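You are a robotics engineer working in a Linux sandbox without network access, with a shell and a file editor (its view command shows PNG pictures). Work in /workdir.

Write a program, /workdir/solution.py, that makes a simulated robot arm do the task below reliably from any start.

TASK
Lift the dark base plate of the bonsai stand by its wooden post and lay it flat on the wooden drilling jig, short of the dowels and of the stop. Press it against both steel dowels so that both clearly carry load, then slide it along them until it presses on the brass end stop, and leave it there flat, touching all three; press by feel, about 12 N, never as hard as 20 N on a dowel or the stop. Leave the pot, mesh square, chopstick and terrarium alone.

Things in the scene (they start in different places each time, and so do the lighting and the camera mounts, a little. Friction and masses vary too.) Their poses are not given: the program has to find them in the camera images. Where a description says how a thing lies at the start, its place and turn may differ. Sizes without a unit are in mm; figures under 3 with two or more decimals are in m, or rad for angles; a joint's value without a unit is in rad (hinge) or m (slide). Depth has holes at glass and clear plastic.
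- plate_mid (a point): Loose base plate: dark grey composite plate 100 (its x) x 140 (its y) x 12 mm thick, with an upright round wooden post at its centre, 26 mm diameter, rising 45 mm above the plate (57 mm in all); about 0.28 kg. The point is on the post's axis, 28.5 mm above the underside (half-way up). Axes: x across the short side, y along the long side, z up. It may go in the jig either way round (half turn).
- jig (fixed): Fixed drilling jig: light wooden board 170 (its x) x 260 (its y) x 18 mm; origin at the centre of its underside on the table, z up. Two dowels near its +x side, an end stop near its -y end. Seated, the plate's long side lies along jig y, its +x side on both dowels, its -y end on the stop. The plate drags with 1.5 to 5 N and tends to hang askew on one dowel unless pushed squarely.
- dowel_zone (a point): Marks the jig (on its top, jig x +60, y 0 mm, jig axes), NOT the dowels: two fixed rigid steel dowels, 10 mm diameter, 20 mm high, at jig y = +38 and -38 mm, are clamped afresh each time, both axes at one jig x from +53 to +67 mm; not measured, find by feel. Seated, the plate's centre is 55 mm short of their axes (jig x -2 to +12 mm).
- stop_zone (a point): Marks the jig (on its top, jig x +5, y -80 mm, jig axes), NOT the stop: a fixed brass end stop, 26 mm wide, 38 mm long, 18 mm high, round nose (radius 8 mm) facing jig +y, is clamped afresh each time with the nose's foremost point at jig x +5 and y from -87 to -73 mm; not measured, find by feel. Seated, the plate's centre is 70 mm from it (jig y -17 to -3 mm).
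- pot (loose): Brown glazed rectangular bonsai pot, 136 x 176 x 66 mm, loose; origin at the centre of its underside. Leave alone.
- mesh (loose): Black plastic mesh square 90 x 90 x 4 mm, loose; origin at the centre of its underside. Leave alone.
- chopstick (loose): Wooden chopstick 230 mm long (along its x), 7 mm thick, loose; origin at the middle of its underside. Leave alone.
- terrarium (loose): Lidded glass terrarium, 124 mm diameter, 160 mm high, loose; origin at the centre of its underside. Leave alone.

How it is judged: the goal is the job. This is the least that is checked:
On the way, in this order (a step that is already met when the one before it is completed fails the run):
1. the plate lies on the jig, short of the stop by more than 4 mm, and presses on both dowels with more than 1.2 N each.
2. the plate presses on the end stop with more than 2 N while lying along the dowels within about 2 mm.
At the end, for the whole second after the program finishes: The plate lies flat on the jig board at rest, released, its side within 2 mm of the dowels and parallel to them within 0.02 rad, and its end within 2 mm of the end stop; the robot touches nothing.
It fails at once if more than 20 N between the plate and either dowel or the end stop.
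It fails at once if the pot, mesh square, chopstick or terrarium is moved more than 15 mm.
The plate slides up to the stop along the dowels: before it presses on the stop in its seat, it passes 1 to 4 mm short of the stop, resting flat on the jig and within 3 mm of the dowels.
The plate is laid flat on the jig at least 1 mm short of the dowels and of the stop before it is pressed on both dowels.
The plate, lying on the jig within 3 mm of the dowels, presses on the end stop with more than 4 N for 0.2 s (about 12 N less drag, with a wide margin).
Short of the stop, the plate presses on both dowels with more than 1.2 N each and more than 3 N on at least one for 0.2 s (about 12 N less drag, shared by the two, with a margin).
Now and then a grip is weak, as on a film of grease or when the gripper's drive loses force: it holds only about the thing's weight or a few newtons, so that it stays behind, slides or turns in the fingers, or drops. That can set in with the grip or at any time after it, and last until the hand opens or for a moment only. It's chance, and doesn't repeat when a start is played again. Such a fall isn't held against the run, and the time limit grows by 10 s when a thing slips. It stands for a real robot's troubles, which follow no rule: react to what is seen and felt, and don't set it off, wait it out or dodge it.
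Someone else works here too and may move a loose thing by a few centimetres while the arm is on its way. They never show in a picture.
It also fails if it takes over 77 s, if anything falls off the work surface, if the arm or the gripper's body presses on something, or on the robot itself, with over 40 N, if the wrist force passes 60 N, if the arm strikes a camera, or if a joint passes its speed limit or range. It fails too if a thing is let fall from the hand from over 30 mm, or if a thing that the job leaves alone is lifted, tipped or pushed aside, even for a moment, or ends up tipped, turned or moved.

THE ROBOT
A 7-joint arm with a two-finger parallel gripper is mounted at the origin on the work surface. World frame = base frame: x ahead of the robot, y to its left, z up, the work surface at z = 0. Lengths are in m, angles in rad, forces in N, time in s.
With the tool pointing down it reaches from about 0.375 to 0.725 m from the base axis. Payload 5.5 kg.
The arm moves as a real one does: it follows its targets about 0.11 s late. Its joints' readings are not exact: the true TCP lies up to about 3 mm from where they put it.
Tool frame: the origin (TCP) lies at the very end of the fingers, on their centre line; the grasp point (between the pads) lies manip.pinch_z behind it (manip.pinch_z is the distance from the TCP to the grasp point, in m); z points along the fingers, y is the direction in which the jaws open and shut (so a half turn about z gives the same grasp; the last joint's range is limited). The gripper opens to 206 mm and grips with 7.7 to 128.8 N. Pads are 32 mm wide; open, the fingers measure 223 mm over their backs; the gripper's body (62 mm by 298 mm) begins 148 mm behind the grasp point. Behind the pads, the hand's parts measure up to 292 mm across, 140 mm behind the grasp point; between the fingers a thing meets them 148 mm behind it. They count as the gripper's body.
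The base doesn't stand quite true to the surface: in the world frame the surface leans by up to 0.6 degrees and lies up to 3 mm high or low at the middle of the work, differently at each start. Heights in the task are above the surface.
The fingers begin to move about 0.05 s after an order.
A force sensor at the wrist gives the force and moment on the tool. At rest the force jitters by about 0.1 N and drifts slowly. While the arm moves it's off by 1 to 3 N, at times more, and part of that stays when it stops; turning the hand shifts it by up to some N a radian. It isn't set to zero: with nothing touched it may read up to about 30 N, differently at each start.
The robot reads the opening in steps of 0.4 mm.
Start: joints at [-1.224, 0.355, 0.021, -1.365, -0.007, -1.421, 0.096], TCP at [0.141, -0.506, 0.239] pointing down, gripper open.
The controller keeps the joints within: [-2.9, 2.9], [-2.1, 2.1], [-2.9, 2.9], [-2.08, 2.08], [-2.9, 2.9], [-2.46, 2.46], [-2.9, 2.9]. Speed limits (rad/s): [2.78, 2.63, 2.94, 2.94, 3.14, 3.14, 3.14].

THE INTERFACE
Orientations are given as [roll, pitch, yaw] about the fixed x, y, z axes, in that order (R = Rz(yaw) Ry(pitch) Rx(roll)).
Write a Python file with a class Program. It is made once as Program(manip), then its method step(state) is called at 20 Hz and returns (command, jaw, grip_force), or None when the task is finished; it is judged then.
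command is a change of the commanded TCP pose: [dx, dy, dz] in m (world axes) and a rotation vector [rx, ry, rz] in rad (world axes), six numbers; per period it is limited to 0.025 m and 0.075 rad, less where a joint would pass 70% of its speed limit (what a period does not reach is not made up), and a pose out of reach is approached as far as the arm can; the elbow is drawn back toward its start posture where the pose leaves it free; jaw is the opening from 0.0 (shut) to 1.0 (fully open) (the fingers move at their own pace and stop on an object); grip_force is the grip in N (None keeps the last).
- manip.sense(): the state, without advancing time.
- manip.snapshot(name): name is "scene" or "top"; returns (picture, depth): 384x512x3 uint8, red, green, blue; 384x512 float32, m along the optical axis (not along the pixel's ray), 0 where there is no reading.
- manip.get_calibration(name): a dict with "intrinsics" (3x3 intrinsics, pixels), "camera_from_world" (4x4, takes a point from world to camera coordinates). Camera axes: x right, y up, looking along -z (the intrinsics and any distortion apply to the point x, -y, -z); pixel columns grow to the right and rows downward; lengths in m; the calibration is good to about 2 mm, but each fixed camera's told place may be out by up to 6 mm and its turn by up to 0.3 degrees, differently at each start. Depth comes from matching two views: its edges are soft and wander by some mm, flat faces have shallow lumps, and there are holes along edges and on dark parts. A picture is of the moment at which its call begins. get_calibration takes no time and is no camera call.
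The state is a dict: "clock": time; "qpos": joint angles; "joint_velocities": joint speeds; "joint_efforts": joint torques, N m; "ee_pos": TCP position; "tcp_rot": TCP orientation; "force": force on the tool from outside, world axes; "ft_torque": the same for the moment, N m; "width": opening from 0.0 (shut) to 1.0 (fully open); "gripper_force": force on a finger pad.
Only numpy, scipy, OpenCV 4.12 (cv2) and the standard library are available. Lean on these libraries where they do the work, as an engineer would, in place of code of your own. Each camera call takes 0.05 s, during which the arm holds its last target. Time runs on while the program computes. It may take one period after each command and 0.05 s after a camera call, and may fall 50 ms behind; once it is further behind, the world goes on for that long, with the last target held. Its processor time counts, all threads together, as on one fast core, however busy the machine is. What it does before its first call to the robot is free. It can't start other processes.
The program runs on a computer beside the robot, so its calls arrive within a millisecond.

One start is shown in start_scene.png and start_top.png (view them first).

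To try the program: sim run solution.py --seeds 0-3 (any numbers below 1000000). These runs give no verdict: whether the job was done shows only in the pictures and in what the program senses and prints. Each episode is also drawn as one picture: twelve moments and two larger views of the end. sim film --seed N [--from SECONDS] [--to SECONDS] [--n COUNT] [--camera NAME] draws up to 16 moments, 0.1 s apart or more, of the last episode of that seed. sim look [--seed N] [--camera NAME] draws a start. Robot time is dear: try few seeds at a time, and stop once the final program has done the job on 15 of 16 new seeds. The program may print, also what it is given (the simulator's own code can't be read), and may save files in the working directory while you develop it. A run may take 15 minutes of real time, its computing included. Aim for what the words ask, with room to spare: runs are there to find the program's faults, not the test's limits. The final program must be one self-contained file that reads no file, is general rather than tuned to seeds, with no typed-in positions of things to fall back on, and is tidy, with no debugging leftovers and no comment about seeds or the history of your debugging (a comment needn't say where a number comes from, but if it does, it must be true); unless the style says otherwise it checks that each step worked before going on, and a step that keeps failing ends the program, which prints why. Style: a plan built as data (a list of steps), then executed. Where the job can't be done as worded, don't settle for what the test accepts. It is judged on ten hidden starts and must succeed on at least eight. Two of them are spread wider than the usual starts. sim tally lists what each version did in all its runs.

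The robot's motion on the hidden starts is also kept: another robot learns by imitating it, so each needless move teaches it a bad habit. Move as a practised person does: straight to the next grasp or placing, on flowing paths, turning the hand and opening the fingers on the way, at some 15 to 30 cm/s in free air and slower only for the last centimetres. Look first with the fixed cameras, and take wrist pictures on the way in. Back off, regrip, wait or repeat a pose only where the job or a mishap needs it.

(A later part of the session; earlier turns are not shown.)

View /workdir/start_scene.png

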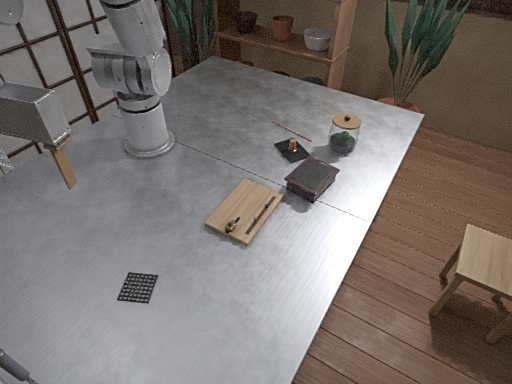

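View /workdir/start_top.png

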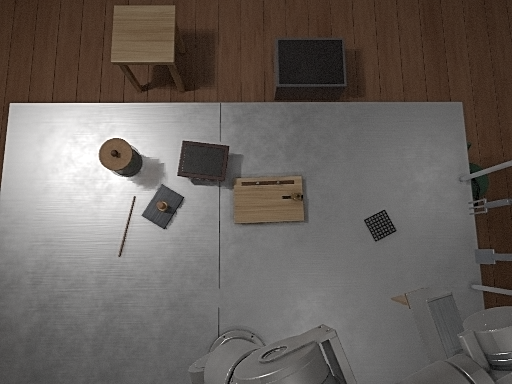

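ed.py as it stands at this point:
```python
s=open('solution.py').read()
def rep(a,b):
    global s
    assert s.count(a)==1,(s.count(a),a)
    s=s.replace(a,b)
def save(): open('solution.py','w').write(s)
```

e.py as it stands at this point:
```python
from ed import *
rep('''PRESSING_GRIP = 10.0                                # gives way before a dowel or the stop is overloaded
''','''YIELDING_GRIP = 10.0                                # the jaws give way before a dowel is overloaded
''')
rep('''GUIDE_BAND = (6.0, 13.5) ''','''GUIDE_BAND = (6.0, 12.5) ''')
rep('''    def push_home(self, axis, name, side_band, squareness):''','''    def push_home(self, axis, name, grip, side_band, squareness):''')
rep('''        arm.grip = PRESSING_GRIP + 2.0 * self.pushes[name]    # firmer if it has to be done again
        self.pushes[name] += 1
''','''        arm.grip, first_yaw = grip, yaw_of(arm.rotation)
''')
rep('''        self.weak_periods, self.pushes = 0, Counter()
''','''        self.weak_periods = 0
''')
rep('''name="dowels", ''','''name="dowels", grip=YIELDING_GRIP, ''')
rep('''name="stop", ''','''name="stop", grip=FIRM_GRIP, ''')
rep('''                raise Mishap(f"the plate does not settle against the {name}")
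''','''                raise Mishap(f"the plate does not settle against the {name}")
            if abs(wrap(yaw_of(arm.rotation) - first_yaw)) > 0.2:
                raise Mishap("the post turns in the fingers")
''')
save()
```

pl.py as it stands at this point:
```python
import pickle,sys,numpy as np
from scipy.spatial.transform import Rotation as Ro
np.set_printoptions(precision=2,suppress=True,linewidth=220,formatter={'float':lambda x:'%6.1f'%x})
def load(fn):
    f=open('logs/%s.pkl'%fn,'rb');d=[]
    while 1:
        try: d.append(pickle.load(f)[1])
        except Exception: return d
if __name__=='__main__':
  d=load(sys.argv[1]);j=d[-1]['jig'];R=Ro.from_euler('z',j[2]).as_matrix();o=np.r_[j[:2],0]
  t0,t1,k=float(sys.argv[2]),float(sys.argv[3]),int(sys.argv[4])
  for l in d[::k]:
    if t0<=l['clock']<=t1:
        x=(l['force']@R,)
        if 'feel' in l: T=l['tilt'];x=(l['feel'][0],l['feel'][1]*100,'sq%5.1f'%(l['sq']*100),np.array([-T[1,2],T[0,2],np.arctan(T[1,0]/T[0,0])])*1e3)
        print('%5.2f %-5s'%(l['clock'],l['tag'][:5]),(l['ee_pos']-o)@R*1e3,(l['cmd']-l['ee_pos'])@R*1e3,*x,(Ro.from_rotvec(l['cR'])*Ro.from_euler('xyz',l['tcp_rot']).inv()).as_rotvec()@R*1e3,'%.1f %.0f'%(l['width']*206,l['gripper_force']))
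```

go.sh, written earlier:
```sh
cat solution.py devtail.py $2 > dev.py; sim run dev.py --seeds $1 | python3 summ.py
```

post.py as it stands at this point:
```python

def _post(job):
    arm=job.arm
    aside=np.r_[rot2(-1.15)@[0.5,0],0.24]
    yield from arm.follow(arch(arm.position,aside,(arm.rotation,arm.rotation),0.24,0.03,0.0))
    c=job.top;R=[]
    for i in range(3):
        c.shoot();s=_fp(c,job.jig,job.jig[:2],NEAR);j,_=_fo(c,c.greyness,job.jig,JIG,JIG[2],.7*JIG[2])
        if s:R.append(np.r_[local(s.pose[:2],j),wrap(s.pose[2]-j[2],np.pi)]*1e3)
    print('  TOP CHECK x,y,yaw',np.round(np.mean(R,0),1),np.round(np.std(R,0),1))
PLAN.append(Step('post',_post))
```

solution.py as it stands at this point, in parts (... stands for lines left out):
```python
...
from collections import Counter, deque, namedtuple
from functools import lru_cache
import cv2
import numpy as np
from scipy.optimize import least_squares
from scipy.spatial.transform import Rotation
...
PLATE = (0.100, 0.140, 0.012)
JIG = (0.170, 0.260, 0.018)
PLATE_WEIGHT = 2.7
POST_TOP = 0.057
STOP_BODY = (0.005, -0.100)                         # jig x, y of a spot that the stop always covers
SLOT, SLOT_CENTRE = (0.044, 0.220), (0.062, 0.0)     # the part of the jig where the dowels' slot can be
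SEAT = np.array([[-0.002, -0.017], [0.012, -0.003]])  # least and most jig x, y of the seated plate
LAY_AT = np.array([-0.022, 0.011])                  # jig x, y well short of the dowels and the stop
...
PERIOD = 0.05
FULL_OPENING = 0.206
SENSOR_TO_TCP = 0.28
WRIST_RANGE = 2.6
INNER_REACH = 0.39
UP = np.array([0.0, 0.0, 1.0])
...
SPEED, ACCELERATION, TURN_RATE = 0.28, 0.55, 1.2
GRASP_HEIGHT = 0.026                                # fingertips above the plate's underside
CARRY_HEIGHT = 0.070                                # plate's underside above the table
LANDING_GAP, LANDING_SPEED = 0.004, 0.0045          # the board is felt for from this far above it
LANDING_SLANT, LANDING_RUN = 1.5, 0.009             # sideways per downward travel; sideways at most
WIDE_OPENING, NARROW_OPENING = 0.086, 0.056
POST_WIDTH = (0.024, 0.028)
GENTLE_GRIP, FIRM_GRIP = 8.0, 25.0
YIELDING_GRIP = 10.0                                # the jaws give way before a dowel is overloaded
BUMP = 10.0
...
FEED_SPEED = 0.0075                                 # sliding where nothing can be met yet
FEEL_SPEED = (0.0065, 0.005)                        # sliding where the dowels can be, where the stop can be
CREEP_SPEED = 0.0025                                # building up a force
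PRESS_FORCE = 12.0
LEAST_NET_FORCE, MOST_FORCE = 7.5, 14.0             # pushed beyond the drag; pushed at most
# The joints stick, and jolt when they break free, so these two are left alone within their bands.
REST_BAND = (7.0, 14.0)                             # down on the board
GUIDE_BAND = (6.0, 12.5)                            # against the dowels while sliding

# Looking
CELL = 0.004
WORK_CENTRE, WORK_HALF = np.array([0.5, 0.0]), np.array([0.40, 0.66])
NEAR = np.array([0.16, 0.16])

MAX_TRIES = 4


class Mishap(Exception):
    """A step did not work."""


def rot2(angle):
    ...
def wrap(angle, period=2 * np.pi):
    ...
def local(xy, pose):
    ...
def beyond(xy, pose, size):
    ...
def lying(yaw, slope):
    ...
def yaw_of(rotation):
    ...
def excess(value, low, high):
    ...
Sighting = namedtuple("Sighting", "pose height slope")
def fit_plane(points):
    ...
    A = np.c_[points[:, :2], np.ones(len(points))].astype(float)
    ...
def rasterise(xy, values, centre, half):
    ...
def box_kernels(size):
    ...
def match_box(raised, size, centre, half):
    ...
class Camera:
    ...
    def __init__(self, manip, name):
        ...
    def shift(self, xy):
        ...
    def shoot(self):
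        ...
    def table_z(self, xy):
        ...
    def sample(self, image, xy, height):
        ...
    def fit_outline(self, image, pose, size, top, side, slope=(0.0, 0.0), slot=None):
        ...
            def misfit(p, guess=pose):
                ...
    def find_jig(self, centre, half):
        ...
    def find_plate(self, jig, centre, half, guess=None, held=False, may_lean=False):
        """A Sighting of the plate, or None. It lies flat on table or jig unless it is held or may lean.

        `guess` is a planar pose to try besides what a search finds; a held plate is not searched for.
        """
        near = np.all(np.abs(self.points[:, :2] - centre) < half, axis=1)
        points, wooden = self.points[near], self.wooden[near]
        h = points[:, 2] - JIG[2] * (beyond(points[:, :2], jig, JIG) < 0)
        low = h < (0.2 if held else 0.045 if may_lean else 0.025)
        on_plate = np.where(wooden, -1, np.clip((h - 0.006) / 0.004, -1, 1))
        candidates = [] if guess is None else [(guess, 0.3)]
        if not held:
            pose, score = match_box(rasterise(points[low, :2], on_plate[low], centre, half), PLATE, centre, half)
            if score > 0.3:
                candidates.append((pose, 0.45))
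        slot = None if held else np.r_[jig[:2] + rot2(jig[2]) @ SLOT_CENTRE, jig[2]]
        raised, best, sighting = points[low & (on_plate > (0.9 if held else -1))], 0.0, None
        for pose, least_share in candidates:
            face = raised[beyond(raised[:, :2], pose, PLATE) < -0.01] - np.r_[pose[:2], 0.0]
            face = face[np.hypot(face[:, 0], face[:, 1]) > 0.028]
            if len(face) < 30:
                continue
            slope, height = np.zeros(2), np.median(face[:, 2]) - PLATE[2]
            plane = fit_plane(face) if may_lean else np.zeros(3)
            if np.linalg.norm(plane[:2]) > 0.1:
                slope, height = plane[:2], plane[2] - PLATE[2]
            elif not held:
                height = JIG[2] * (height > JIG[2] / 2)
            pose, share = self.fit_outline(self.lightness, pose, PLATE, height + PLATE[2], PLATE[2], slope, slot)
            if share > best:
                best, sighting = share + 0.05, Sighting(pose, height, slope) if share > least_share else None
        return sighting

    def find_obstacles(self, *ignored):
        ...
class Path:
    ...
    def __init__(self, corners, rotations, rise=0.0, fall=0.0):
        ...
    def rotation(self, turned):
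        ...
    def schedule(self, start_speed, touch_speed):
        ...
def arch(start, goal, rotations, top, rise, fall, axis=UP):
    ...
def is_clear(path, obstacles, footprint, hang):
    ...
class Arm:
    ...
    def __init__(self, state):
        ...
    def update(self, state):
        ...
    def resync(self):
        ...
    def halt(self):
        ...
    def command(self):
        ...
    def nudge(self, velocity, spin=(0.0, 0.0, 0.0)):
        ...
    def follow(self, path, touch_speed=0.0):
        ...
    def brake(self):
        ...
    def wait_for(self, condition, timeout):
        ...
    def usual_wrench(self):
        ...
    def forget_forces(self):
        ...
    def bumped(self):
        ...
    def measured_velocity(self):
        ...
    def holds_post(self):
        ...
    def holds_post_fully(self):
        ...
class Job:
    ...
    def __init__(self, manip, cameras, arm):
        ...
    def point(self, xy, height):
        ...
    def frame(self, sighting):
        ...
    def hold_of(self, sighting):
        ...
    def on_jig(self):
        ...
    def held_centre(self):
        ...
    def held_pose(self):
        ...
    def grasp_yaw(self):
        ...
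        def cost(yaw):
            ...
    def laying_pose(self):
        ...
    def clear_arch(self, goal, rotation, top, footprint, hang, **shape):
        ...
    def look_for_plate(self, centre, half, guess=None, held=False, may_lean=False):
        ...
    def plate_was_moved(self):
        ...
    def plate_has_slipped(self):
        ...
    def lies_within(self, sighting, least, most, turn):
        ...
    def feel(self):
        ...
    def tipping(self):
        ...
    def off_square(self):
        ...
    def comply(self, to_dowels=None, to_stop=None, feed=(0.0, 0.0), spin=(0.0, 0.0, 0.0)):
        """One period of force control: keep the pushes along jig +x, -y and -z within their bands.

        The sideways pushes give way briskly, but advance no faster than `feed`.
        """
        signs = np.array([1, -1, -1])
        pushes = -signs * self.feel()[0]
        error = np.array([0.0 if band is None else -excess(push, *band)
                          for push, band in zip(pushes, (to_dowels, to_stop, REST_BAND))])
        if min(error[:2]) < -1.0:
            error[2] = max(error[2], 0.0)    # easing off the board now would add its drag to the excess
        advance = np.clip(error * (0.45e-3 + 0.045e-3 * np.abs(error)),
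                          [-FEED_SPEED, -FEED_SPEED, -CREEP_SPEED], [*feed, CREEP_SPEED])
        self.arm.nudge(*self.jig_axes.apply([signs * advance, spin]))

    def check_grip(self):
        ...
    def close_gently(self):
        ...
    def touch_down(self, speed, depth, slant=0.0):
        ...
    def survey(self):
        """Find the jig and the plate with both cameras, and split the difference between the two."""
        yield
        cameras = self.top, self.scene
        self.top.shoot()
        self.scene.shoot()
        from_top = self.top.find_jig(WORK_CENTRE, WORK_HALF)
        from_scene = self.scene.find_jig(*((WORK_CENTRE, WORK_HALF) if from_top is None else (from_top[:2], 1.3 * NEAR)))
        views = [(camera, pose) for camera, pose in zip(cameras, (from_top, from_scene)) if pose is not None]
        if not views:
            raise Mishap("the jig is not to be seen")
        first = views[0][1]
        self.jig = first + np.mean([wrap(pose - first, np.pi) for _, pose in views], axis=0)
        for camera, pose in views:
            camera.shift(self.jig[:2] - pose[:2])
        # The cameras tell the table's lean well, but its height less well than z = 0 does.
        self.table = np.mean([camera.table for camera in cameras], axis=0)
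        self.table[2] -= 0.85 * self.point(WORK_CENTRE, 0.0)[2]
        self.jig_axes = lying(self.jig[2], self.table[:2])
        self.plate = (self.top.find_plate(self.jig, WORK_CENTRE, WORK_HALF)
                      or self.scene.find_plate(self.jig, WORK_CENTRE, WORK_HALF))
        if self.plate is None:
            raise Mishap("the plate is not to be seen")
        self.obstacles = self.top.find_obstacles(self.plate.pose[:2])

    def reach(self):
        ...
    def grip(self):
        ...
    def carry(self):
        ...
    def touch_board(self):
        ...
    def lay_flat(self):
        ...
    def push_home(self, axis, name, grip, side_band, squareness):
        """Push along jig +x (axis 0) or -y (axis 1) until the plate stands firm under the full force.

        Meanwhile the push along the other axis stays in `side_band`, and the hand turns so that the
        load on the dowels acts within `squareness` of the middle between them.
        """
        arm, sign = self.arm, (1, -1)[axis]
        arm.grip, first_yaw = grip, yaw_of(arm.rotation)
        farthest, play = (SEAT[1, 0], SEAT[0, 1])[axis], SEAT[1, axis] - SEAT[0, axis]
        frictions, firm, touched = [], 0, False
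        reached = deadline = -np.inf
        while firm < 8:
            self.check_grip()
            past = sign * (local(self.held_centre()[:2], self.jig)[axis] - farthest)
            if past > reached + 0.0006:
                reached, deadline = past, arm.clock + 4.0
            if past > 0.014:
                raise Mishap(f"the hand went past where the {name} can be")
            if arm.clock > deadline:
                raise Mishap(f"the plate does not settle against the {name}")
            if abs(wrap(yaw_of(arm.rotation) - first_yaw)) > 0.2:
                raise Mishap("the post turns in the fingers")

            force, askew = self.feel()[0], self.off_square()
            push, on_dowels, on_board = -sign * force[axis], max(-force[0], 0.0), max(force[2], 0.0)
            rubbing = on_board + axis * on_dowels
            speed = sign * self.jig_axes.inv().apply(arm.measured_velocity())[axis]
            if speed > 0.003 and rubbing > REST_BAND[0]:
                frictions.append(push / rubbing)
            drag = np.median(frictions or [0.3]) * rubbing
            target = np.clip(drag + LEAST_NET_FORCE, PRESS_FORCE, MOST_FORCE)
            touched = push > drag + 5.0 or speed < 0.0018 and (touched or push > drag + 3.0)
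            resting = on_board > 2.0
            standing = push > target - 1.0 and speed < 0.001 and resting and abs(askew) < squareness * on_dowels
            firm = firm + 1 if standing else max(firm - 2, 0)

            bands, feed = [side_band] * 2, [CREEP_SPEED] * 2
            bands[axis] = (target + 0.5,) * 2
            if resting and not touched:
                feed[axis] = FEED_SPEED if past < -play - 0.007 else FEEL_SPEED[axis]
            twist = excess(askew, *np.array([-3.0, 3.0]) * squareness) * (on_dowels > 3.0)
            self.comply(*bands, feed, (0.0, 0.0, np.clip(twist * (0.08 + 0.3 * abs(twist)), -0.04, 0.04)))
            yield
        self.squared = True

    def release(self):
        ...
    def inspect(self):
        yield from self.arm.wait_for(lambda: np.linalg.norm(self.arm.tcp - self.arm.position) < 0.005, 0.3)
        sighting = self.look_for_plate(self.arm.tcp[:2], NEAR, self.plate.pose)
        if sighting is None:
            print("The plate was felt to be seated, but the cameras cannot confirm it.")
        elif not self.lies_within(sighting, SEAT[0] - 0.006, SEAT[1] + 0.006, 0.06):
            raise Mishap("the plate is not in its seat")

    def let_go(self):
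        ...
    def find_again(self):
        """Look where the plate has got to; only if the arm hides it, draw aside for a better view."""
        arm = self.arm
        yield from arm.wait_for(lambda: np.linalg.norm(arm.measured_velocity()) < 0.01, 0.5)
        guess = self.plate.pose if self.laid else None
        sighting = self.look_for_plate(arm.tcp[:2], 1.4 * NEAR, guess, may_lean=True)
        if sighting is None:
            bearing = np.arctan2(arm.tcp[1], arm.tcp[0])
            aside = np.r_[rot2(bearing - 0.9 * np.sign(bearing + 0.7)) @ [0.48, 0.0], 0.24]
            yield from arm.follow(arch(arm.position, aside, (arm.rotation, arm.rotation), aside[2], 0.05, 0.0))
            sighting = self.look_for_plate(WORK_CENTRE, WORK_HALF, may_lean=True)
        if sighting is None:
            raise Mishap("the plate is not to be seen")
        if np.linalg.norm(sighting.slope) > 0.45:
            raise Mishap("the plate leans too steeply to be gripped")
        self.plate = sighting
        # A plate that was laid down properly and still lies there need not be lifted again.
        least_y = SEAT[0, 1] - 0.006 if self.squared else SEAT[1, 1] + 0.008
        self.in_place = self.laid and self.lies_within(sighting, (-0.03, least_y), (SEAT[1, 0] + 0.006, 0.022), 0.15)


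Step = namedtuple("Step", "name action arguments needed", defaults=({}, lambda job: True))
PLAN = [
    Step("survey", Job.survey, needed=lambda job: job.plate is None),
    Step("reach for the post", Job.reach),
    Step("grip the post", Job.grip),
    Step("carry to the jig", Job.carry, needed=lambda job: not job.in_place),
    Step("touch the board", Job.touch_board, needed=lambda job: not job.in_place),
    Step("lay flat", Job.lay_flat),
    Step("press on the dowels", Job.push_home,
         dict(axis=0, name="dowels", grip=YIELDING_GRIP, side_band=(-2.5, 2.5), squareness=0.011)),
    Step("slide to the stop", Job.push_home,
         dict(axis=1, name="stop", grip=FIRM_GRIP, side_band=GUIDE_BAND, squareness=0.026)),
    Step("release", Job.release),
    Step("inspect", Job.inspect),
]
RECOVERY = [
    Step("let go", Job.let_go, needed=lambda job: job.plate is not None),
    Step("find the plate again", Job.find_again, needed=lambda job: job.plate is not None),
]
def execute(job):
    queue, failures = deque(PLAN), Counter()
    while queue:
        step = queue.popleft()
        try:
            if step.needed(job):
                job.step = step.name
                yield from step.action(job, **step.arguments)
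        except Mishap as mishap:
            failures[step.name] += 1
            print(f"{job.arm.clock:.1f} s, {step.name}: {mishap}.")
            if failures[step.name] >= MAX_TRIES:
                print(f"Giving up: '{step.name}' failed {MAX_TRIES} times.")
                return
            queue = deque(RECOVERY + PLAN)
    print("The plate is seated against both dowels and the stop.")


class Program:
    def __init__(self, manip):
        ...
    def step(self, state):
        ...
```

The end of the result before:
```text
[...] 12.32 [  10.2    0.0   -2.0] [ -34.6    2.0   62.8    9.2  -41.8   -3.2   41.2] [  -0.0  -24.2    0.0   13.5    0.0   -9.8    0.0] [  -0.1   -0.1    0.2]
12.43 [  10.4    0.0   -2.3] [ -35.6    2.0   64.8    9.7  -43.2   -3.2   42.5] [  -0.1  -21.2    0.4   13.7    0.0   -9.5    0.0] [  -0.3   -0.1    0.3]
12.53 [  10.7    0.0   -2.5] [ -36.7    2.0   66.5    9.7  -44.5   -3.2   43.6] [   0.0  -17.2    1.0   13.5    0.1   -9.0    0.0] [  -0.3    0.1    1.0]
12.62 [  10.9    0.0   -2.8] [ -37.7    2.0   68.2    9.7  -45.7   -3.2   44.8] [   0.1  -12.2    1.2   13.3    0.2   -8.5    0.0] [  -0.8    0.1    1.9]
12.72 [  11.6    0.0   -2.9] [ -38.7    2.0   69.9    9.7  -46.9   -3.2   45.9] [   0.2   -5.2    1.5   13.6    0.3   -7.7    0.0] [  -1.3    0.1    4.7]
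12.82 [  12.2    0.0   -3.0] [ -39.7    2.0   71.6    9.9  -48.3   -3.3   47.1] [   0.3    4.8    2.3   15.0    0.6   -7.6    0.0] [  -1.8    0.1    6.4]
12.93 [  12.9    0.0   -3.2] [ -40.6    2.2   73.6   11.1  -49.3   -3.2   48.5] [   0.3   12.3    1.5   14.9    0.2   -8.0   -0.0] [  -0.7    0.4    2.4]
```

```bash
cd /workdir && cat > e.py <<'EOF'
from ed import *
rep('''        if min(error[:2]) < -1.0:
            error[2] = max(error[2], 0.0)    # easing off the board now would add its drag to the excess
        advance = np.clip(error * (0.45e-3 + 0.045e-3 * np.abs(error)),
                          [-FEED_SPEED, -FEED_SPEED, -CREEP_SPEED], [*feed, CREEP_SPEED])
''','''        # A sticking elbow overloads the board for a moment; easing off quickly would end in a hop.
        easing = CREEP_SPEED * (1.5 if error[2] < -12.0 else 0.3)
        advance = np.clip(error * (0.45e-3 + 0.045e-3 * np.abs(error)),
                          [-FEED_SPEED, -FEED_SPEED, -easing], [*feed, CREEP_SPEED])
''')
rep('''                job.step = step.name
''','')
rep('SEAT[0] - 0.006, SEAT[1] + 0.006, 0.06)','SEAT[0] - SIGHT_ERROR, SEAT[1] + SIGHT_ERROR, 0.06)')
rep('''        least_y = SEAT[0, 1] - 0.006 if self.squared else SEAT[1, 1] + 0.008
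        self.in_place = self.laid and self.lies_within(sighting, (-0.03, least_y), (SEAT[1, 0] + 0.006, 0.022), 0.15)
''','''        least = -0.032, SEAT[0, 1] - SIGHT_ERROR if self.squared else SEAT[1, 1] + SIGHT_ERROR
        self.in_place = self.laid and self.lies_within(sighting, least, (SEAT[1, 0] + SIGHT_ERROR, 0.022), 0.15)
''')
rep('''NEAR = np.array([0.16, 0.16])
''','''NEAR = np.array([0.16, 0.16])
SIGHT_ERROR = 0.008                                 # allowed for in a sighting of the plate on the jig
''')
rep('''        from_scene = self.scene.find_jig(*((WORK_CENTRE, WORK_HALF) if from_top is None else (from_top[:2], 1.3 * NEAR)))
''','''        region = (WORK_CENTRE, WORK_HALF) if from_top is None else (from_top[:2], 1.3 * NEAR)
        from_scene = self.scene.find_jig(*region)
''')
rep('''            if share > best:
                best, sighting = share + 0.05, Sighting(pose, height, slope) if share > least_share else None
''','''            if share > best:
                sighting = Sighting(pose, height, slope) if share > least_share else None
                best = share + 0.05    # a later candidate has to fit clearly better
''')
save()
EOF
python3 e.py && cat >> devtail.py <<'EOF'
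def _wrap(st):
    def act(job,**k):
        job.step=st.name
        yield from st.action(job,**k)
    return st._replace(action=act)
PLAN[:]=map(_wrap,PLAN);RECOVERY[:]=map(_wrap,RECOVERY)
EOF
sed -i "s/PLAN.append(Step('post',_post))/PLAN.append(_wrap(Step('post',_post)))/" post.py; sh go.sh 14,16
```

```text
seed 14: ran (27.12 s, 0.27 s of it while the program computed)
  peaks (forces smoothed over 0.04 s; joint_speed as a share of its limit): {'wrist_N': 26.04, 'joint_speed': 0.23}
  printed:
    log 91499102
      | touch  12.0-12.7 Fmax [0.4 0.3 0.4] Fend [-0.0 -0.0 0.2] Mend [0.8 0.5 0.4] sq -38 air 1.00 at [-17.6 10.6] tilt [-0.9 0.1 -0.0]
      | lay fl 12.8-13.1 Fmax [2.8 2.8 14.7] Fend [0.5 1.2 7.1] Mend [-16.4 -1.4 0.9] sq -38 air 0.12 at [-16.4 10.4] tilt [-1.3 -0.3 0.0]
      | press  13.2-19.5 Fmax [13.2 5.1 26.3] Fend [13.1 -0.4 25.7] Mend [-3.5 -13.2 -6.6] sq 5 air 0.13 at [6.0 9.6] tilt [-0.9 6.1 7.0]
      | slide  19.5-24.9 Fmax [13.3 13.1 25.4] Fend [12.5 13.0 14.3] Mend [-32.5 -9.1 17.2] sq -7 air 0.02 at [6.0 -10.7] tilt [4.0 5.8 2.1]
      0.05 look top sc 0.65 sh [0.91] h 0.0000 sl [0. 0.] injig [0.1102 0.5639] 1.441
      4.02 look scene sc 0.53 sh [0.68, 0.68] h 0.0000 sl [0. 0.] injig [0.1118 0.5619] 1.445
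      4.72 look scene sc 0.51 sh [0.76, 0.75] h 0.0000 sl [0. 0.] injig [0.1123 0.5619] 1.430
    5.9 s, carry to the jig: the post has slipped out of the fingers.
      6.52 look scene sc 0.56 sh [0.7] h 0.0000 sl [0. 0.] injig [0.1129 0.5666] 1.456
      10.92 look scene sc 0.00 sh [0.5] h 0.0642 sl [0. 0.] injig [-0.0214  0.0371] 0.007 dhold [-0.0027  0.0006  0.0012] 0.003
      25.77 look scene sc 0.68 sh [0.81, 0.81] h 0.0180 sl [0. 0.] injig [ 0.0077 -0.009 ] -0.001
    The plate is seated against both dowels and the stop.
seed 16: ran (22.02 s, 0.28 s of it while the program computed)
  peaks (forces smoothed over 0.04 s; joint_speed as a share of its limit): {'wrist_N': 22.97, 'joint_speed': 0.19}; upsets: ['plate was moved 20 mm at 3.5 s']
  printed:
    log 91468801
      | touch  9.5-10.6 Fmax [0.4 0.4 0.4] Fend [-0.1 0.0 0.1] Mend [-0.2 0.5 -0.5] sq 108 air 1.00 at [-15.9 10.8] tilt [-0.7 0.7 -0.1]
      | lay fl 10.6-10.7 Fmax [4.7 2.6 20.7] Fend [4.3 2.3 20.4] Mend [4.7 -1.9 0.7] sq -9 air 0.00 at [-15.6 10.6] tilt [-1.0 1.7 -0.1]
      | press  10.8-15.3 Fmax [11.8 3.2 26.3] Fend [11.6 1.2 19.3] Mend [3.1 -20.6 -3.8] sq 2 air 0.13 at [4.1 10.3] tilt [-0.8 4.9 -0.5]
      | slide  15.3-19.8 Fmax [12.2 12.5 22.4] Fend [11.4 12.4 14.5] Mend [-23.4 -22.3 10.9] sq -8 air 0.00 at [4.1 -6.6] tilt [3.5 5.5 -5.4]
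      0.05 look top sc 0.66 sh [1.0] h 0.0000 sl [0. 0.] injig [0.0266 0.6273] 1.517
      4.17 look scene sc 0.54 sh [0.39, 0.56] h 0.0000 sl [0. 0.] injig [0.0467 0.6248] 1.516
      4.97 look scene sc 0.50 sh [0.54, 0.56] h 0.0000 sl [0. 0.] injig [0.0464 0.625 ] 1.505
      8.47 look scene sc 0.00 sh [0.69] h 0.0658 sl [0. 0.] injig [-0.0229  0.0325] 0.017 dhold [-0.0005 -0.0006 -0.0005] 0.012
      20.68 look scene sc 0.66 sh [0.67, 0.67] h 0.0180 sl [0. 0.] injig [ 0.007  -0.0061] -0.005
    The plate is seated against both dowels and the stop.
2 run
```

```bash
cd /workdir && cat > e.py <<'EOF'
from ed import *
rep('''        # A sticking elbow overloads the board for a moment; easing off quickly would end in a hop.
        easing = CREEP_SPEED * (1.5 if error[2] < -12.0 else 0.3)
        advance = np.clip(error * (0.45e-3 + 0.045e-3 * np.abs(error)),
                          [-FEED_SPEED, -FEED_SPEED, -easing], [*feed, CREEP_SPEED])
''','''        advance = np.clip(error * (0.45e-3 + 0.045e-3 * np.abs(error)),
                          [-FEED_SPEED, -FEED_SPEED, -CREEP_SPEED], [*feed, CREEP_SPEED])
''')
rep('''            standing = push > target - 1.0 and speed < 0.001 and resting and abs(askew) < squareness * on_dowels
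''','''            standing = (push > target - 1.0 and speed < 0.001 and abs(askew) < squareness * on_dowels
                        and resting and on_board < REST_BAND[1] + 4.0)
''')
save()
EOF
python3 e.py && sh go.sh 17,18,19 drop.py
```

```text
seed 17: ran (34.66 s, 0.46 s of it while the program computed)
  peaks (forces smoothed over 0.04 s; joint_speed as a share of its limit): {'wrist_N': 20.53, 'joint_speed': 0.56}
  printed:
    log 14255642
      | touch  21.1-22.2 Fmax [0.5 0.2 0.3] Fend [0.4 -0.1 -0.1] Mend [3.7 -9.3 1.5] sq 65 air 1.00 at [-15.0 10.6] tilt [-1.0 -0.2 2.3]
      | lay fl 22.2-22.5 Fmax [2.7 1.1 11.3] Fend [1.8 0.3 7.5] Mend [0.7 -9.1 0.3] sq 4 air 0.00 at [-13.1 10.3] tilt [-1.5 -1.6 2.3]
      | press  22.6-26.1 Fmax [11.9 1.7 17.9] Fend [11.8 1.6 15.2] Mend [-8.6 -15.8 -8.8] sq -3 air 0.00 at [1.6 10.1] tilt [-1.6 0.2 -7.3]
      | slide  26.1-32.4 Fmax [12.4 12.1 17.0] Fend [12.2 12.0 14.2] Mend [-26.1 -25.2 23.5] sq -8 air 0.00 at [1.6 -17.6] tilt [1.0 1.1 -16.7]
      0.05 look top sc 0.72 sh [0.86] h 0.0000 sl [0. 0.] injig [-0.1974  0.4835] -0.517
      3.92 look scene sc 0.49 sh [0.5, 0.51] h 0.0000 sl [0. 0.] injig [-0.2015  0.485 ] -0.488
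      4.62 look scene sc 0.48 sh [0.41, 0.38] h 0.0000 sl [0. 0.] injig [-0.2018  0.486 ] -0.487
      DROP at [-0.069   0.1427]
    7.4 s, carry to the jig: the post has slipped out of the fingers.
      7.97 look scene sc 0.47 sh [0.46] h 0.0180 sl [0. 0.] injig [-0.0691  0.0806] 1.494
    12.1 s, grip the post: the fingers missed the post.
      12.37 look scene sc 0.45 sh [0.45]
      12.37 look top sc 0.25 sh []
      15.12 look scene sc 0.55 sh [0.14]
      15.12 look top sc 0.71 sh [0.97] h 0.0180 sl [0. 0.] injig [-0.0426  0.0874] -0.018
      17.36 look scene sc 0.46 sh [0.93, 0.45] h 0.0180 sl [0. 0.] injig [-0.0431  0.0869] -0.002
      18.06 look scene sc 0.47 sh [0.66, 0.45] h 0.0180 sl [0. 0.] injig [-0.0431  0.0886] -0.014
      20.01 look scene sc 0.00 sh [0.47] h 0.0701 sl [0. 0.] injig [-0.0244  0.023 ] 0.013 dhold [-0.0013  0.002   0.0003] 0.020
      33.31 look scene sc 0.65 sh [0.75, 0.77] h 0.0180 sl [0. 0.] injig [ 0.0011 -0.0167] 0.008
    The plate is seated against both dowels and the stop.
seed 18: ran (31.97 s, 0.27 s of it while the program computed)
  peaks (forces smoothed over 0.04 s; joint_speed as a share of its limit): {'wrist_N': 37.33, 'joint_speed': 0.3}; upsets: ['plate was moved 35 mm at 3.5 s']
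  printed:
    log 14234742
      | touch  12.1-12.3 Fmax [-0.0 -0.1 1.5] Fend [-0.1 -0.3 0.5] Mend [7.5 6.2 0.3] sq -96 air 1.00 at [-21.7 10.6] tilt [-1.0 0.2 -0.1]
      | lay fl 12.3-13.1 Fmax [2.5 0.1 10.5] Fend [1.3 -0.2 7.7] Mend [7.0 21.2 -0.1] sq 15 air 0.00 at [-20.3 10.7] tilt [-0.9 1.1 0.5]
      | press  13.2-22.4 Fmax [17.8 0.4 17.8] Fend [12.5 -1.6 7.7] Mend [9.2 -21.4 -7.9] sq 10 air 0.00 at [5.2 11.2] tilt [1.9 11.7 102.2]
      | slide  22.5-29.7 Fmax [17.3 13.5 35.1] Fend [12.6 13.4 14.7] Mend [-21.3 -2.2 25.2] sq -8 air 0.15 at [5.6 -18.4] tilt [1.3 1.8 94.4]
      0.05 look top sc 0.71 sh [0.95] h 0.0000 sl [0. 0.] injig [-0.0457  0.5207] 0.621
      3.97 look scene sc 0.54 sh [0.3, 0.75] h 0.0000 sl [0. 0.] injig [-0.0192  0.5427] 0.627
      4.87 look scene sc 0.47 sh [0.68, 0.66] h 0.0000 sl [0. 0.] injig [-0.0181  0.5429] 0.621
      DROP at [-0.0235  0.2181]
    7.5 s, carry to the jig: the post has slipped out of the fingers.
      8.07 look scene sc 0.52 sh [0.68] h 0.0128 sl [-0.0807 -0.118 ] injig [-0.0135  0.1751] 0.136
      11.12 look scene sc 0.00 sh [0.46] h 0.0633 sl [0. 0.] injig [-0.0128  0.024 ] -0.014 dhold [-0.0013 -0.0066  0.0023] -0.021
      30.62 look scene sc 0.66 sh [0.73, 0.71] h 0.0180 sl [0. 0.] injig [ 0.0122 -0.0172] 0.007
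    The plate is seated against both dowels and the stop.
seed 19: ran (28.22 s, 0.27 s of it while the program computed)
  peaks (forces smoothed over 0.04 s; joint_speed as a share of its limit): {'wrist_N': 26.28, 'joint_speed': 0.37}
  printed:
    log 14223645
      | touch  17.1-18.2 Fmax [0.4 0.2 0.3] Fend [-0.0 -0.0 -0.1] Mend [0.6 1.4 -0.2] sq 47 air 1.00 at [-15.2 10.6] tilt [-1.0 0.3 -0.1]
      | lay fl 18.2-18.5 Fmax [4.0 0.5 16.4] Fend [2.2 0.2 9.6] Mend [-5.3 9.3 -1.2] sq 3 air 0.00 at [-13.4 10.6] tilt [-1.2 -0.6 -0.1]
      | press  18.6-22.2 Fmax [11.2 1.5 25.1] Fend [11.1 0.6 15.8] Mend [-3.4 -8.7 -4.4] sq 5 air 0.07 at [2.1 10.4] tilt [-1.3 2.5 2.4]
      | slide  22.2-26.0 Fmax [14.1 12.2 23.5] Fend [14.0 12.1 7.4] Mend [-31.9 -21.6 5.7] sq -9 air 0.00 at [2.0 -4.6] tilt [0.3 6.8 1.8]
      0.05 look top sc 0.69 sh [1.0] h 0.0000 sl [0. 0.] injig [-0.0427  0.4135] 0.037
      4.12 look scene sc 0.47 sh [0.51, 0.51] h 0.0000 sl [0. 0.] injig [-0.0415  0.4142] 0.045
      4.82 look scene sc 0.41 sh [0.45, 0.46] h 0.0000 sl [0. 0.] injig [-0.0416  0.4161] 0.068
      DROP at [-0.0285  0.1131]
    7.4 s, carry to the jig: the post has slipped out of the fingers.
      7.97 look scene sc 0.48 sh [0.5] h 0.0180 sl [0. 0.] injig [-0.0472  0.0435] -1.569
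    11.6 s, grip the post: the fingers missed the post.
      11.92 look scene sc 0.48 sh [0.74] h 0.0180 sl [0. 0.] injig [-0.0208  0.0564] 0.023
      16.02 look scene sc 0.00 sh [0.55] h 0.0710 sl [0. 0.] injig [-0.0201  0.0229] 0.036 dhold [-0.0023 -0.0008 -0.0009] 0.031
      26.87 look scene sc 0.64 sh [0.66, 0.65] h 0.0180 sl [0. 0.] injig [ 0.004  -0.0041] -0.011
    The plate is seated against both dowels and the stop.
3 run
```

```bash
cd /workdir && cat vi.py; python3 pl.py 14234742 13 30 4
```

```text
import pickle,sys
from solution import *
def loadi(n):
    f=open('logs/%s.img'%n,'rb');d=[]
    while 1:
        try: e=pickle.load(f)
        except Exception: return d
        c=Camera.__new__(Camera);vars(c).update(e['cam']);e['c']=c;d.append(e)
if __name__=='__main__':
  T=[]
  for n in sys.argv[1:]:
    for e in [e for e in loadi(n) if e['c'].name=='scene' and e['tcp'][1]<0][:4]:
        c=e['c'];jig=e['args'][0];h=0.03 if not e['args'][3] else e['tcp'][2]-.014-(0.01 if n.endswith('61') else 0)
        g=np.moveaxis(np.mgrid[-110:111,-130:131],0,-1)*.001
        xy=jig[:2]+g@rot2(jig[2]).T
        a=c.sample(c.lightness,xy,h)[0];b=c.sample(c.greyness,xy,h)[0]
        _,dp,seen=c.sample(c.greyness,xy,h)
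        T.append(np.hstack([np.clip((a-3.2)*110,0,255),np.clip(-b*150+50,0,255),np.clip((dp-seen)*4000+128,0,255)*(seen>0)]))
  if len(T)%2:T.append(T[0]*0)
  cv2.imwrite('t.png',np.vstack([np.hstack(T[i:i+2]) for i in range(0,len(T),2)]).astype(np.uint8))
13.17 press [ -20.2   10.5   44.6] [  -0.3    0.3   -0.2] [  -1.3   -0.4    6.1] [  12.3   25.7    0.8] sq  3.9 [  -0.9    0.8    0.3] [   0.9    1.6   -0.3] 25.6 8
13.37 press [ -19.1   10.6   44.7] [   0.1    0.3   -0.3] [  -1.5   -0.2    4.5] [   6.1   15.3    0.7] sq  3.2 [  -0.8   -0.0   -0.5] [   0.8    2.4    0.6] 25.6 10
13.57 press [ -16.9   10.7   44.7] [  -0.6    0.1   -0.4] [  -1.3   -1.3    8.2] [   5.2   27.2    1.1] sq  7.6 [  -0.6   -0.8   -0.8] [   0.6    3.2    0.8] 25.6 10
13.77 press [ -16.1   10.9   44.6] [   0.1   -0.0   -0.4] [  -2.8   -0.6   10.8] [   5.8   15.8    0.1] sq  5.5 [   0.0    0.4   -1.6] [  -0.0    2.0    1.7] 25.6 10
13.97 press [ -14.5   11.1   44.6] [   0.0   -0.2   -0.4] [  -2.8   -0.5   10.8] [   4.1   19.7   -0.5] sq  4.7 [   0.5    0.2   -1.9] [  -0.5    2.2    2.0] 25.6 10
14.17 press [ -13.0   11.4   44.7] [   0.0   -0.5   -0.4] [  -2.7   -0.9   11.9] [  12.5   27.0   -0.4] sq  6.2 [   1.0    0.1   -2.4] [  -1.0    2.3    2.5] 25.6 10
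14.37 press [ -11.5   11.6   44.7] [  -0.0   -0.7   -0.4] [  -3.0   -0.8   12.7] [   8.9   23.9   -0.7] sq  6.3 [   1.5   -0.0   -2.9] [  -1.6    2.4    3.3] 25.6 10
14.57 press [ -10.0   11.6   44.7] [   0.0   -0.7   -0.4] [  -3.1   -0.1   12.3] [   0.8   21.0   -1.6] sq  2.4 [   1.4    0.1   -2.4] [  -1.4    2.3    2.8] 25.6 10
14.77 press [  -8.5   11.6   44.7] [  -0.1   -0.7   -0.4] [  -3.2   -0.3   11.9] [   5.7   17.5   -0.1] sq  4.7 [   1.4    0.1   -2.3] [  -1.4    2.3    2.9] 25.6 10
14.97 press [  -7.1   11.6   44.7] [  -0.1   -0.7   -0.4] [  -3.1   -0.4   12.1] [   8.4   18.7   -0.7] sq  4.4 [   1.4    0.1   -2.1] [  -1.4    2.3    2.8] 25.6 10
15.17 press [  -5.8   11.6   44.7] [  -0.1   -0.7   -0.4] [  -3.0   -0.1   11.9] [   1.6   19.8   -0.4] sq  3.6 [   1.4    0.1   -2.0] [  -1.4    2.3    2.8] 25.6 10
15.37 press [  -4.5   11.6   44.7] [  -0.1   -0.7   -0.4] [  -2.8   -0.3   11.7] [   5.1   25.8   -0.2] sq  4.1 [   1.4    0.0   -1.9] [  -1.4    2.3    2.8] 25.6 10
15.57 press [  -3.2   11.6   44.7] [  -0.1   -0.7   -0.4] [  -2.9   -0.0   11.8] [  -0.6   21.2    0.1] sq  3.7 [   1.4    0.1   -1.9] [  -1.5    2.3    2.8] 25.6 10
15.77 press [  -1.9   11.6   44.7] [  -0.1   -0.7   -0.4] [  -3.1    0.1   11.6] [  -4.6   15.5    1.1] sq  4.3 [   1.4    0.1   -1.8] [  -1.5    2.3    2.8] 25.6 10
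15.97 press [  -0.6   11.6   44.7] [  -0.1   -0.7   -0.4] [  -3.1    0.0   11.6] [  -3.0   12.7    1.0] sq  4.5 [   1.5    0.1   -1.7] [  -1.5    2.3    2.8] 25.6 10
16.17 press [   0.7   11.6   44.7] [  -0.1   -0.7   -0.4] [  -2.6    0.3   11.5] [ -10.1   28.4    0.1] sq  2.0 [   1.5    0.1   -1.6] [  -1.5    2.3    2.7] 25.6 10
16.37 press [   2.0   11.6   44.7] [  -0.1   -0.7   -0.3] [  -2.7   -0.1   11.3] [   0.8   23.8    0.5] sq  4.1 [   1.5    0.1   -1.6] [  -1.5    2.3    2.7] 25.6 10
16.57 press [   3.2   11.6   44.7] [  -0.1   -0.8   -0.3] [  -5.1   -0.3   13.1] [   5.7   18.6   -0.3] sq  6.9 [   1.5    0.3   -1.6] [  -1.5    2.1    2.9] 25.6 10
16.77 press [   3.2   11.6   44.7] [   0.6   -0.8   -0.0] [  -8.1    0.4   17.0] [   0.5    5.6   -0.7] sq  7.5 [   1.7    2.3   -1.4] [  -1.7    0.0    3.4] 25.6 10
16.97 press [   3.2   11.6   44.7] [   1.1   -0.7   -0.0] [  -8.9   -0.2   14.6] [   3.1   -1.5   -1.6] sq  9.6 [   1.8    3.3   -0.8] [  -1.8   -0.9    3.9] 25.6 10
17.17 press [   3.3   11.6   44.7] [   1.4   -0.7    0.2] [ -10.2   -0.0   16.4] [   0.6   -4.1   -1.1] sq 10.8 [   1.8    4.0    0.3] [  -1.8   -1.7    4.2] 25.6 10
17.37 press [   3.3   11.6   44.7] [   1.6   -0.7    0.6] [ -10.3    0.1   17.3] [  -3.6   -4.5   -1.8] sq  9.8 [   1.8    4.8    1.7] [  -1.8   -2.5    4.2] 25.6 10
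17.57 press [   3.3   11.5   44.7] [   1.8   -0.7    0.9] [ -10.2   -0.1   16.3] [  -3.6   -8.7   -1.2] sq 11.3 [   1.7    5.5    3.0] [  -1.7   -3.2    4.5] 25.6 10
17.77 press [   3.4   11.5   44.7] [   2.0   -0.6    1.2] [ -10.6   -0.2   17.2] [  -0.0  -18.3   -0.9] sq 12.3 [   1.7    6.3    4.3] [  -1.7   -3.9    5.0] 25.6 10
17.97 press [   3.4   11.5   44.7] [   2.2   -0.6    1.6] [ -10.0   -0.3   16.8] [  -4.6   -8.4   -0.1] sq 12.8 [   1.6    7.0    5.6] [  -1.7   -4.7    5.6] 25.6 10
18.17 press [   3.4   11.4   44.7] [   2.4   -0.6    1.8] [ -10.3   -0.6   16.5] [   1.4  -16.0   -0.9] sq 13.6 [   1.6    7.8    6.9] [  -1.6   -5.4    6.5] 25.6 10
18.37 press [   3.4   11.4   44.7] [   2.6   -0.6    2.2] [ -10.4   -0.7   17.2] [   5.0  -16.3   -2.1] sq 12.7 [   1.6    8.5    8.2] [  -1.6   -6.2    7.6] 25.6 10
18.57 press [   3.5   11.4   44.7] [   2.8   -0.5    2.5] [ -10.3   -1.0   15.8] [   3.3  -23.0   -0.9] sq 15.1 [   1.5    9.2   10.6] [  -1.6   -6.8    7.6] 25.6 10
18.77 press [   3.5   11.4   44.7] [   3.0   -0.5    2.7] [ -10.5   -1.1   16.4] [   3.6  -23.7   -1.8] sq 14.6 [   1.5    9.8   13.1] [  -1.6   -7.5    7.7] 25.6 10
18.97 press [   3.6   11.3   44.7] [   3.2   -0.5    3.1] [ -10.5   -0.8   17.0] [  -5.4  -23.7   -1.6] sq 13.8 [   1.5   10.5   15.8] [  -1.5   -8.1    7.7] 25.6 10
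19.17 press [   3.6   11.3   44.7] [   3.4   -0.5    3.3] [ -10.2   -1.1   16.0] [  -3.3  -23.1    0.6] sq 16.8 [   1.4   11.1   18.4] [  -1.5   -8.8    7.9] 25.6 10
19.37 press [   3.7   11.3   44.7] [   3.5   -0.4    3.5] [ -10.2   -1.6   14.4] [  -0.2  -26.6    0.5] sq 18.6 [   1.4   11.6   21.4] [  -1.5   -9.3    8.2] 25.6 10
19.57 press [   3.9   11.2   44.8] [   3.6   -0.4    3.4] [  -9.9   -2.9    7.7] [  14.0  -15.6    3.7] sq 26.7 [   1.3   11.6   26.1] [  -1.4   -9.3   11.0] 25.6 10
19.77 press [   4.2   11.2   44.8] [   3.5   -0.4    3.4] [ -11.2   -3.1    7.3] [  11.0  -24.1    6.7] sq 31.4 [   1.3   11.7   33.5] [  -1.4   -9.4   11.4] 25.6 10
19.97 press [   4.5   11.1   44.9] [   3.3   -0.3    3.3] [ -11.9   -2.9    6.9] [   1.2  -18.7   10.2] sq 35.2 [   1.3   11.6   41.5] [  -1.4   -9.3   11.5] 25.6 10
20.17 press [   4.8   10.9   45.0] [   2.9   -0.3    3.1] [ -12.5   -3.5    6.2] [  12.4   -8.7    9.5] sq 35.5 [   1.2   11.4   49.6] [  -1.3   -9.1   11.4] 25.6 10
20.37 press [   5.2   10.8   45.2] [   2.6   -0.2    2.8] [ -12.9   -3.7    6.0] [   9.0   -9.3    9.5] sq 35.6 [   1.1   11.0   57.6] [  -1.3   -8.7   11.4] 25.6 10
20.57 press [   5.5   10.6   45.3] [   2.1   -0.1    2.6] [ -13.3   -3.6    6.3] [   7.2   -8.6    9.7] sq 36.0 [   1.0   10.6   65.6] [  -1.2   -8.3   11.4] 25.6 10
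20.77 press [   5.7   10.6   45.5] [   1.4   -0.1    2.4] [ -16.4   -2.1    7.7] [   3.4  -17.8   -0.2] sq 25.9 [   1.2   10.4   73.1] [  -1.5   -8.1   11.4] 25.6 10
20.97 press [   5.7   10.7   45.7] [   1.6   -0.4    1.8] [ -10.7   -3.4    3.4] [  10.8   -4.7   -6.3] sq 17.3 [   1.4   10.1   79.8] [  -1.6   -7.8    8.9] 25.6 10
21.17 press [   5.6   10.8   45.5] [   1.8   -0.4    1.7] [ -11.7   -2.6    6.0] [   9.5  -16.9   -6.5] sq 16.7 [   1.6   10.5   83.8] [  -1.8   -8.2    8.4] 25.6 10
21.37 press [   5.5   10.8   45.4] [   1.9   -0.5    1.9] [ -12.3   -2.3    7.5] [  10.3  -25.1   -5.4] sq 17.2 [   1.7   10.8   87.2] [  -1.9   -8.5    8.4] 25.6 10
21.57 press [   5.4   10.8   45.3] [   2.0   -0.5    2.0] [ -12.4   -2.1    8.4] [  12.0  -24.5   -5.2] sq 17.0 [   1.7   11.2   90.5] [  -2.0   -8.9    8.4] 25.6 10
21.77 press [   5.4   10.9   45.1] [   2.1   -0.5    2.1] [ -12.2   -1.7    8.7] [   4.6  -23.4   -4.5] sq 15.8 [   1.8   11.5   94.0] [  -2.0   -9.2    8.2] 25.6 10
21.97 press [   5.3   10.9   45.0] [   2.2   -0.6    2.2] [ -12.4   -1.5    8.5] [   0.3  -29.0   -4.3] sq 15.5 [   1.8   11.8   97.2] [  -2.1   -9.5    8.0] 25.6 10
22.17 press [   5.4   10.9   45.2] [   2.2   -0.6    2.0] [ -11.3   -2.2    6.1] [   8.1   -9.6   -9.2] sq 12.2 [   1.8   11.5   99.7] [  -2.1   -9.2    7.5] 25.6 10
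22.37 press [   5.4   10.9   45.1] [   2.2   -0.6    2.1] [ -12.7   -1.8    7.8] [  12.2  -24.2   -8.0] sq 13.4 [   1.9   11.7  101.7] [  -2.1   -9.4    7.5] 25.6 10
22.57 slide [   5.3   10.9   45.0] [   2.3   -1.7    2.2] [ -13.0    0.3    9.5] [   4.4  -29.0  -12.8] sq  0.5 [   2.0   11.9  103.6] [  -2.2   -9.6    6.3] 25.6 25
22.77 slide [   5.2   10.3   45.0] [   2.2   -2.5    2.2] [ -13.0    5.3   10.6] [  -6.0  -38.9  -12.3] sq-10.6 [   2.4   11.9  105.1] [  -2.7   -9.5    4.6] 25.6 25
22.97 slide [   5.1    8.8   45.0] [   2.4   -2.5    2.0] [  -3.7    1.4    4.0] [   4.9  -21.2   -7.3] sq -9.7 [   2.4   11.6  104.6] [  -2.6   -9.2    3.9] 25.6 25
23.17 slide [   5.3    7.0   45.3] [   2.3   -1.7    1.2] [  -6.2    1.0    0.4] [   5.7   -2.6  -11.5] sq-11.1 [   1.8   10.1  105.1] [  -2.0   -7.7    2.8] 25.6 25
23.37 slide [   5.3    6.0   45.4] [   2.3   -1.2    0.6] [  -7.7    1.3    0.7] [   8.2   -3.9   -9.3] sq -9.6 [   1.6    9.5  104.3] [  -1.8   -7.1    3.1] 25.6 25
23.57 slide [   5.4    5.5   45.4] [   2.2   -1.2    0.1] [  -9.5    2.1    1.1] [  -3.2   -2.0   -7.6] sq-10.5 [   1.5    9.1  103.9] [  -1.8   -6.7    3.0] 25.6 25
23.77 slide [   5.5    4.9   45.4] [   2.2   -1.1   -0.3] [ -11.1    2.1    1.7] [  10.3    2.9   -6.8] sq -9.4 [   1.4    8.7  103.5] [  -1.7   -6.4    3.0] 25.6 25
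23.97 slide [   5.5    4.3   45.4] [   2.1   -1.0   -0.8] [ -12.8    2.8    1.7] [   0.1    9.6   -6.6] sq-12.1 [   1.4    8.3  103.0] [  -1.6   -6.0    2.9] 25.6 25
24.17 slide [   5.5    3.5   45.3] [   2.1   -1.6   -1.2] [ -12.8    3.2    2.3] [  -4.3   11.5   -5.0] sq-12.3 [   1.2    7.8  102.7] [  -1.5   -5.4    2.5] 25.6 25
24.37 slide [   5.5    2.2   45.3] [   2.0   -1.2   -1.7] [ -13.6    3.1    2.2] [   2.6   10.4   -1.9] sq-10.7 [   1.1    7.1  101.9] [  -1.3   -4.7    2.6] 25.6 25
24.57 slide [   5.5    1.1   45.2] [   1.8   -1.2   -2.2] [ -14.6    3.6    2.7] [  -6.1    6.7   -0.4] sq-10.5 [   1.0    6.5  101.5] [  -1.2   -4.1    2.6] 25.6 25
24.77 slide [   5.5    0.1   45.1] [   1.7   -1.1   -2.4] [ -14.6    3.8    4.5] [   3.6   -0.8   -0.6] sq-12.3 [   0.8    5.8  101.3] [  -1.0   -3.4    2.2] 25.6 25
24.97 slide [   5.3   -0.9   44.8] [   1.6   -1.1   -2.3] [ -14.6    5.3    9.4] [  -2.8  -10.0    1.0] sq-12.1 [   0.7    5.7  100.9] [  -1.0   -3.4    1.8] 25.6 25
25.17 slide [   5.3   -1.9   44.8] [   1.4   -1.2   -2.3] [ -13.6    5.3    9.4] [ -11.0   -9.1    4.5] sq -9.8 [   0.6    5.3  100.6] [  -0.9   -3.0    1.8] 25.6 25
25.37 slide [   5.3   -2.9   44.8] [   1.4   -1.1   -2.3] [ -12.6    4.6    7.5] [ -10.4  -21.8    6.1] sq -9.4 [   0.5    4.8  100.1] [  -0.8   -2.5    1.8] 25.6 25
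25.57 slide [   5.3   -4.0   44.7] [   1.4   -1.0   -2.2] [ -10.5    5.9   15.4] [  -8.6  -14.4    6.0] sq-10.0 [   0.4    4.5   99.7] [  -0.6   -2.1    2.0] 25.6 25
25.77 slide [   5.3   -4.4   44.7] [   1.4   -1.5   -1.6] [ -10.6    9.2   27.4] [ -20.5  -15.9    6.4] sq-10.1 [   0.7    4.4  100.1] [  -1.0   -2.0    0.9] 25.6 25
25.97 slide [   5.2   -5.2   44.7] [   1.5   -1.6   -1.2] [  -4.4    6.1   20.6] [  -5.4   -0.8    6.4] sq -7.9 [   0.7    4.2   99.6] [  -0.9   -1.8    1.2] 25.6 25
26.17 slide [   5.2   -6.5   44.8] [   1.7   -1.3   -1.4] [  -2.9    0.5    0.7] [   2.9   -4.3    8.3] sq  4.3 [   0.6    3.8   98.9] [  -0.8   -1.4    1.9] 25.6 25
26.37 slide [   5.4   -7.4   44.6] [   1.3   -1.0   -0.9] [ -17.3   11.9   35.1] [ -16.4  -22.2    9.5] sq-15.1 [   0.5    3.9   98.9] [  -0.8   -1.6    1.1] 25.6 25
26.57 slide [   5.4   -7.7   44.6] [   1.0   -1.0   -0.4] [ -14.4   11.4   32.5] [ -19.0  -20.0   11.4] sq-11.5 [   0.5    3.8   98.4] [  -0.7   -1.5    0.6] 25.6 25
26.77 slide [   5.3   -8.1   44.6] [   0.9   -1.2    0.1] [ -13.8    9.2   26.8] [ -10.9  -23.9   12.5] sq-10.5 [   0.5    3.7   97.7] [  -0.7   -1.4    1.0] 25.6 25
26.97 slide [   5.3   -8.9   44.7] [   0.9   -1.4    0.4] [ -11.1    5.7   13.8] [ -12.0   -9.7   16.0] sq -5.7 [   0.4    3.4   97.2] [  -0.6   -1.1    1.4] 25.6 25
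27.17 slide [   5.3  -10.2   44.8] [   0.9   -1.0   -0.0] [  -7.5    1.8    1.2] [   0.8    5.0   16.1] sq  1.5 [   0.3    3.0   96.5] [  -0.5   -0.6    2.1] 25.6 25
27.37 slide [   5.3  -11.1   44.9] [   1.0   -0.5   -0.6] [  -6.0    1.0    0.3] [   4.9    5.5   16.8] sq  6.1 [   0.2    2.7   96.1] [  -0.5   -0.3    2.6] 25.6 25
27.57 slide [   5.3  -11.3   44.8] [   0.9   -0.9   -1.1] [  -6.5    1.3    1.2] [   4.5    9.9   16.1] sq  3.5 [   0.6    2.7   96.6] [  -0.8   -0.3    2.1] 25.6 25
27.77 slide [   5.3  -11.7   44.7] [   0.9   -1.5   -0.7] [  -9.9    6.0   17.1] [  -3.9   -4.3   15.0] sq -8.4 [   0.7    2.8   97.0] [  -1.0   -0.5    1.6] 25.6 25
27.97 slide [   5.3  -12.7   44.7] [   0.9   -1.4   -0.8] [  -7.5    3.2    6.2] [  -7.5    4.2   17.4] sq -4.0 [   0.7    2.5   96.7] [  -0.9   -0.2    1.9] 25.6 25
28.17 slide [   5.4  -13.7   44.7] [   0.9   -1.5   -0.5] [ -12.2    6.7   16.3] [ -16.0   -9.7   17.8] sq-10.8 [   0.7    2.4   96.6] [  -1.0   -0.0    1.6] 25.6 25
28.37 slide [   5.4  -14.7   44.7] [   0.9   -1.4   -0.6] [ -12.3    5.8   13.0] [ -12.3   -5.0   19.6] sq-10.2 [   0.7    2.2   96.1] [  -0.9    0.2    1.7] 25.6 25
28.57 slide [   5.4  -15.7   44.7] [   0.7   -1.4   -0.5] [ -13.8    6.8   15.1] [ -16.1   -4.8   20.8] sq-12.6 [   0.7    2.0   95.6] [  -0.9    0.4    1.4] 25.6 25
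28.77 slide [   5.4  -16.8   44.7] [   0.7   -1.4   -0.5] [ -12.5    5.2   12.0] [   1.3    2.3   22.8] sq-10.0 [   0.6    1.7   95.0] [  -0.8    0.6    1.5] 25.6 25
28.97 slide [   5.5  -17.9   44.7] [   0.6   -1.3   -0.5] [ -13.5    5.4   12.6] [   4.5  -10.8   25.6] sq-10.3 [   0.5    1.5   94.4] [  -0.7    0.8    1.7] 25.6 25
29.17 slide [   5.5  -18.6   44.7] [   0.5   -1.3   -0.4] [ -13.3    9.9   16.3] [ -12.2    0.6   25.0] sq-11.5 [   0.7    1.5   94.3] [  -0.9    0.9    1.2] 25.6 25
29.37 slide [   5.4  -18.6   44.7] [   0.5   -1.6   -0.3] [ -12.8   13.1   14.5] [ -22.5   -0.5   25.5] sq-10.2 [   1.1    1.7   94.5] [  -1.3    0.7    0.3] 25.6 25
29.57 slide [   5.5  -18.6   44.7] [   0.4   -1.6   -0.3] [ -12.8   13.3   14.7] [ -21.8   -6.7   25.8] sq -9.9 [   1.2    1.8   94.5] [  -1.4    0.6   -0.1] 25.6 25
29.77 relea [   5.5  -18.6   44.7] [   0.0    0.0    0.0] [ -15.8    1.5   12.9] [  -0.0    0.0   -0.0] 25.6 25
29.97 relea [   5.9  -18.8   44.8] [  -0.5    0.2    0.9] [  -2.9  -12.2    1.0] [   0.2    0.8    0.1] 50.5 0
```

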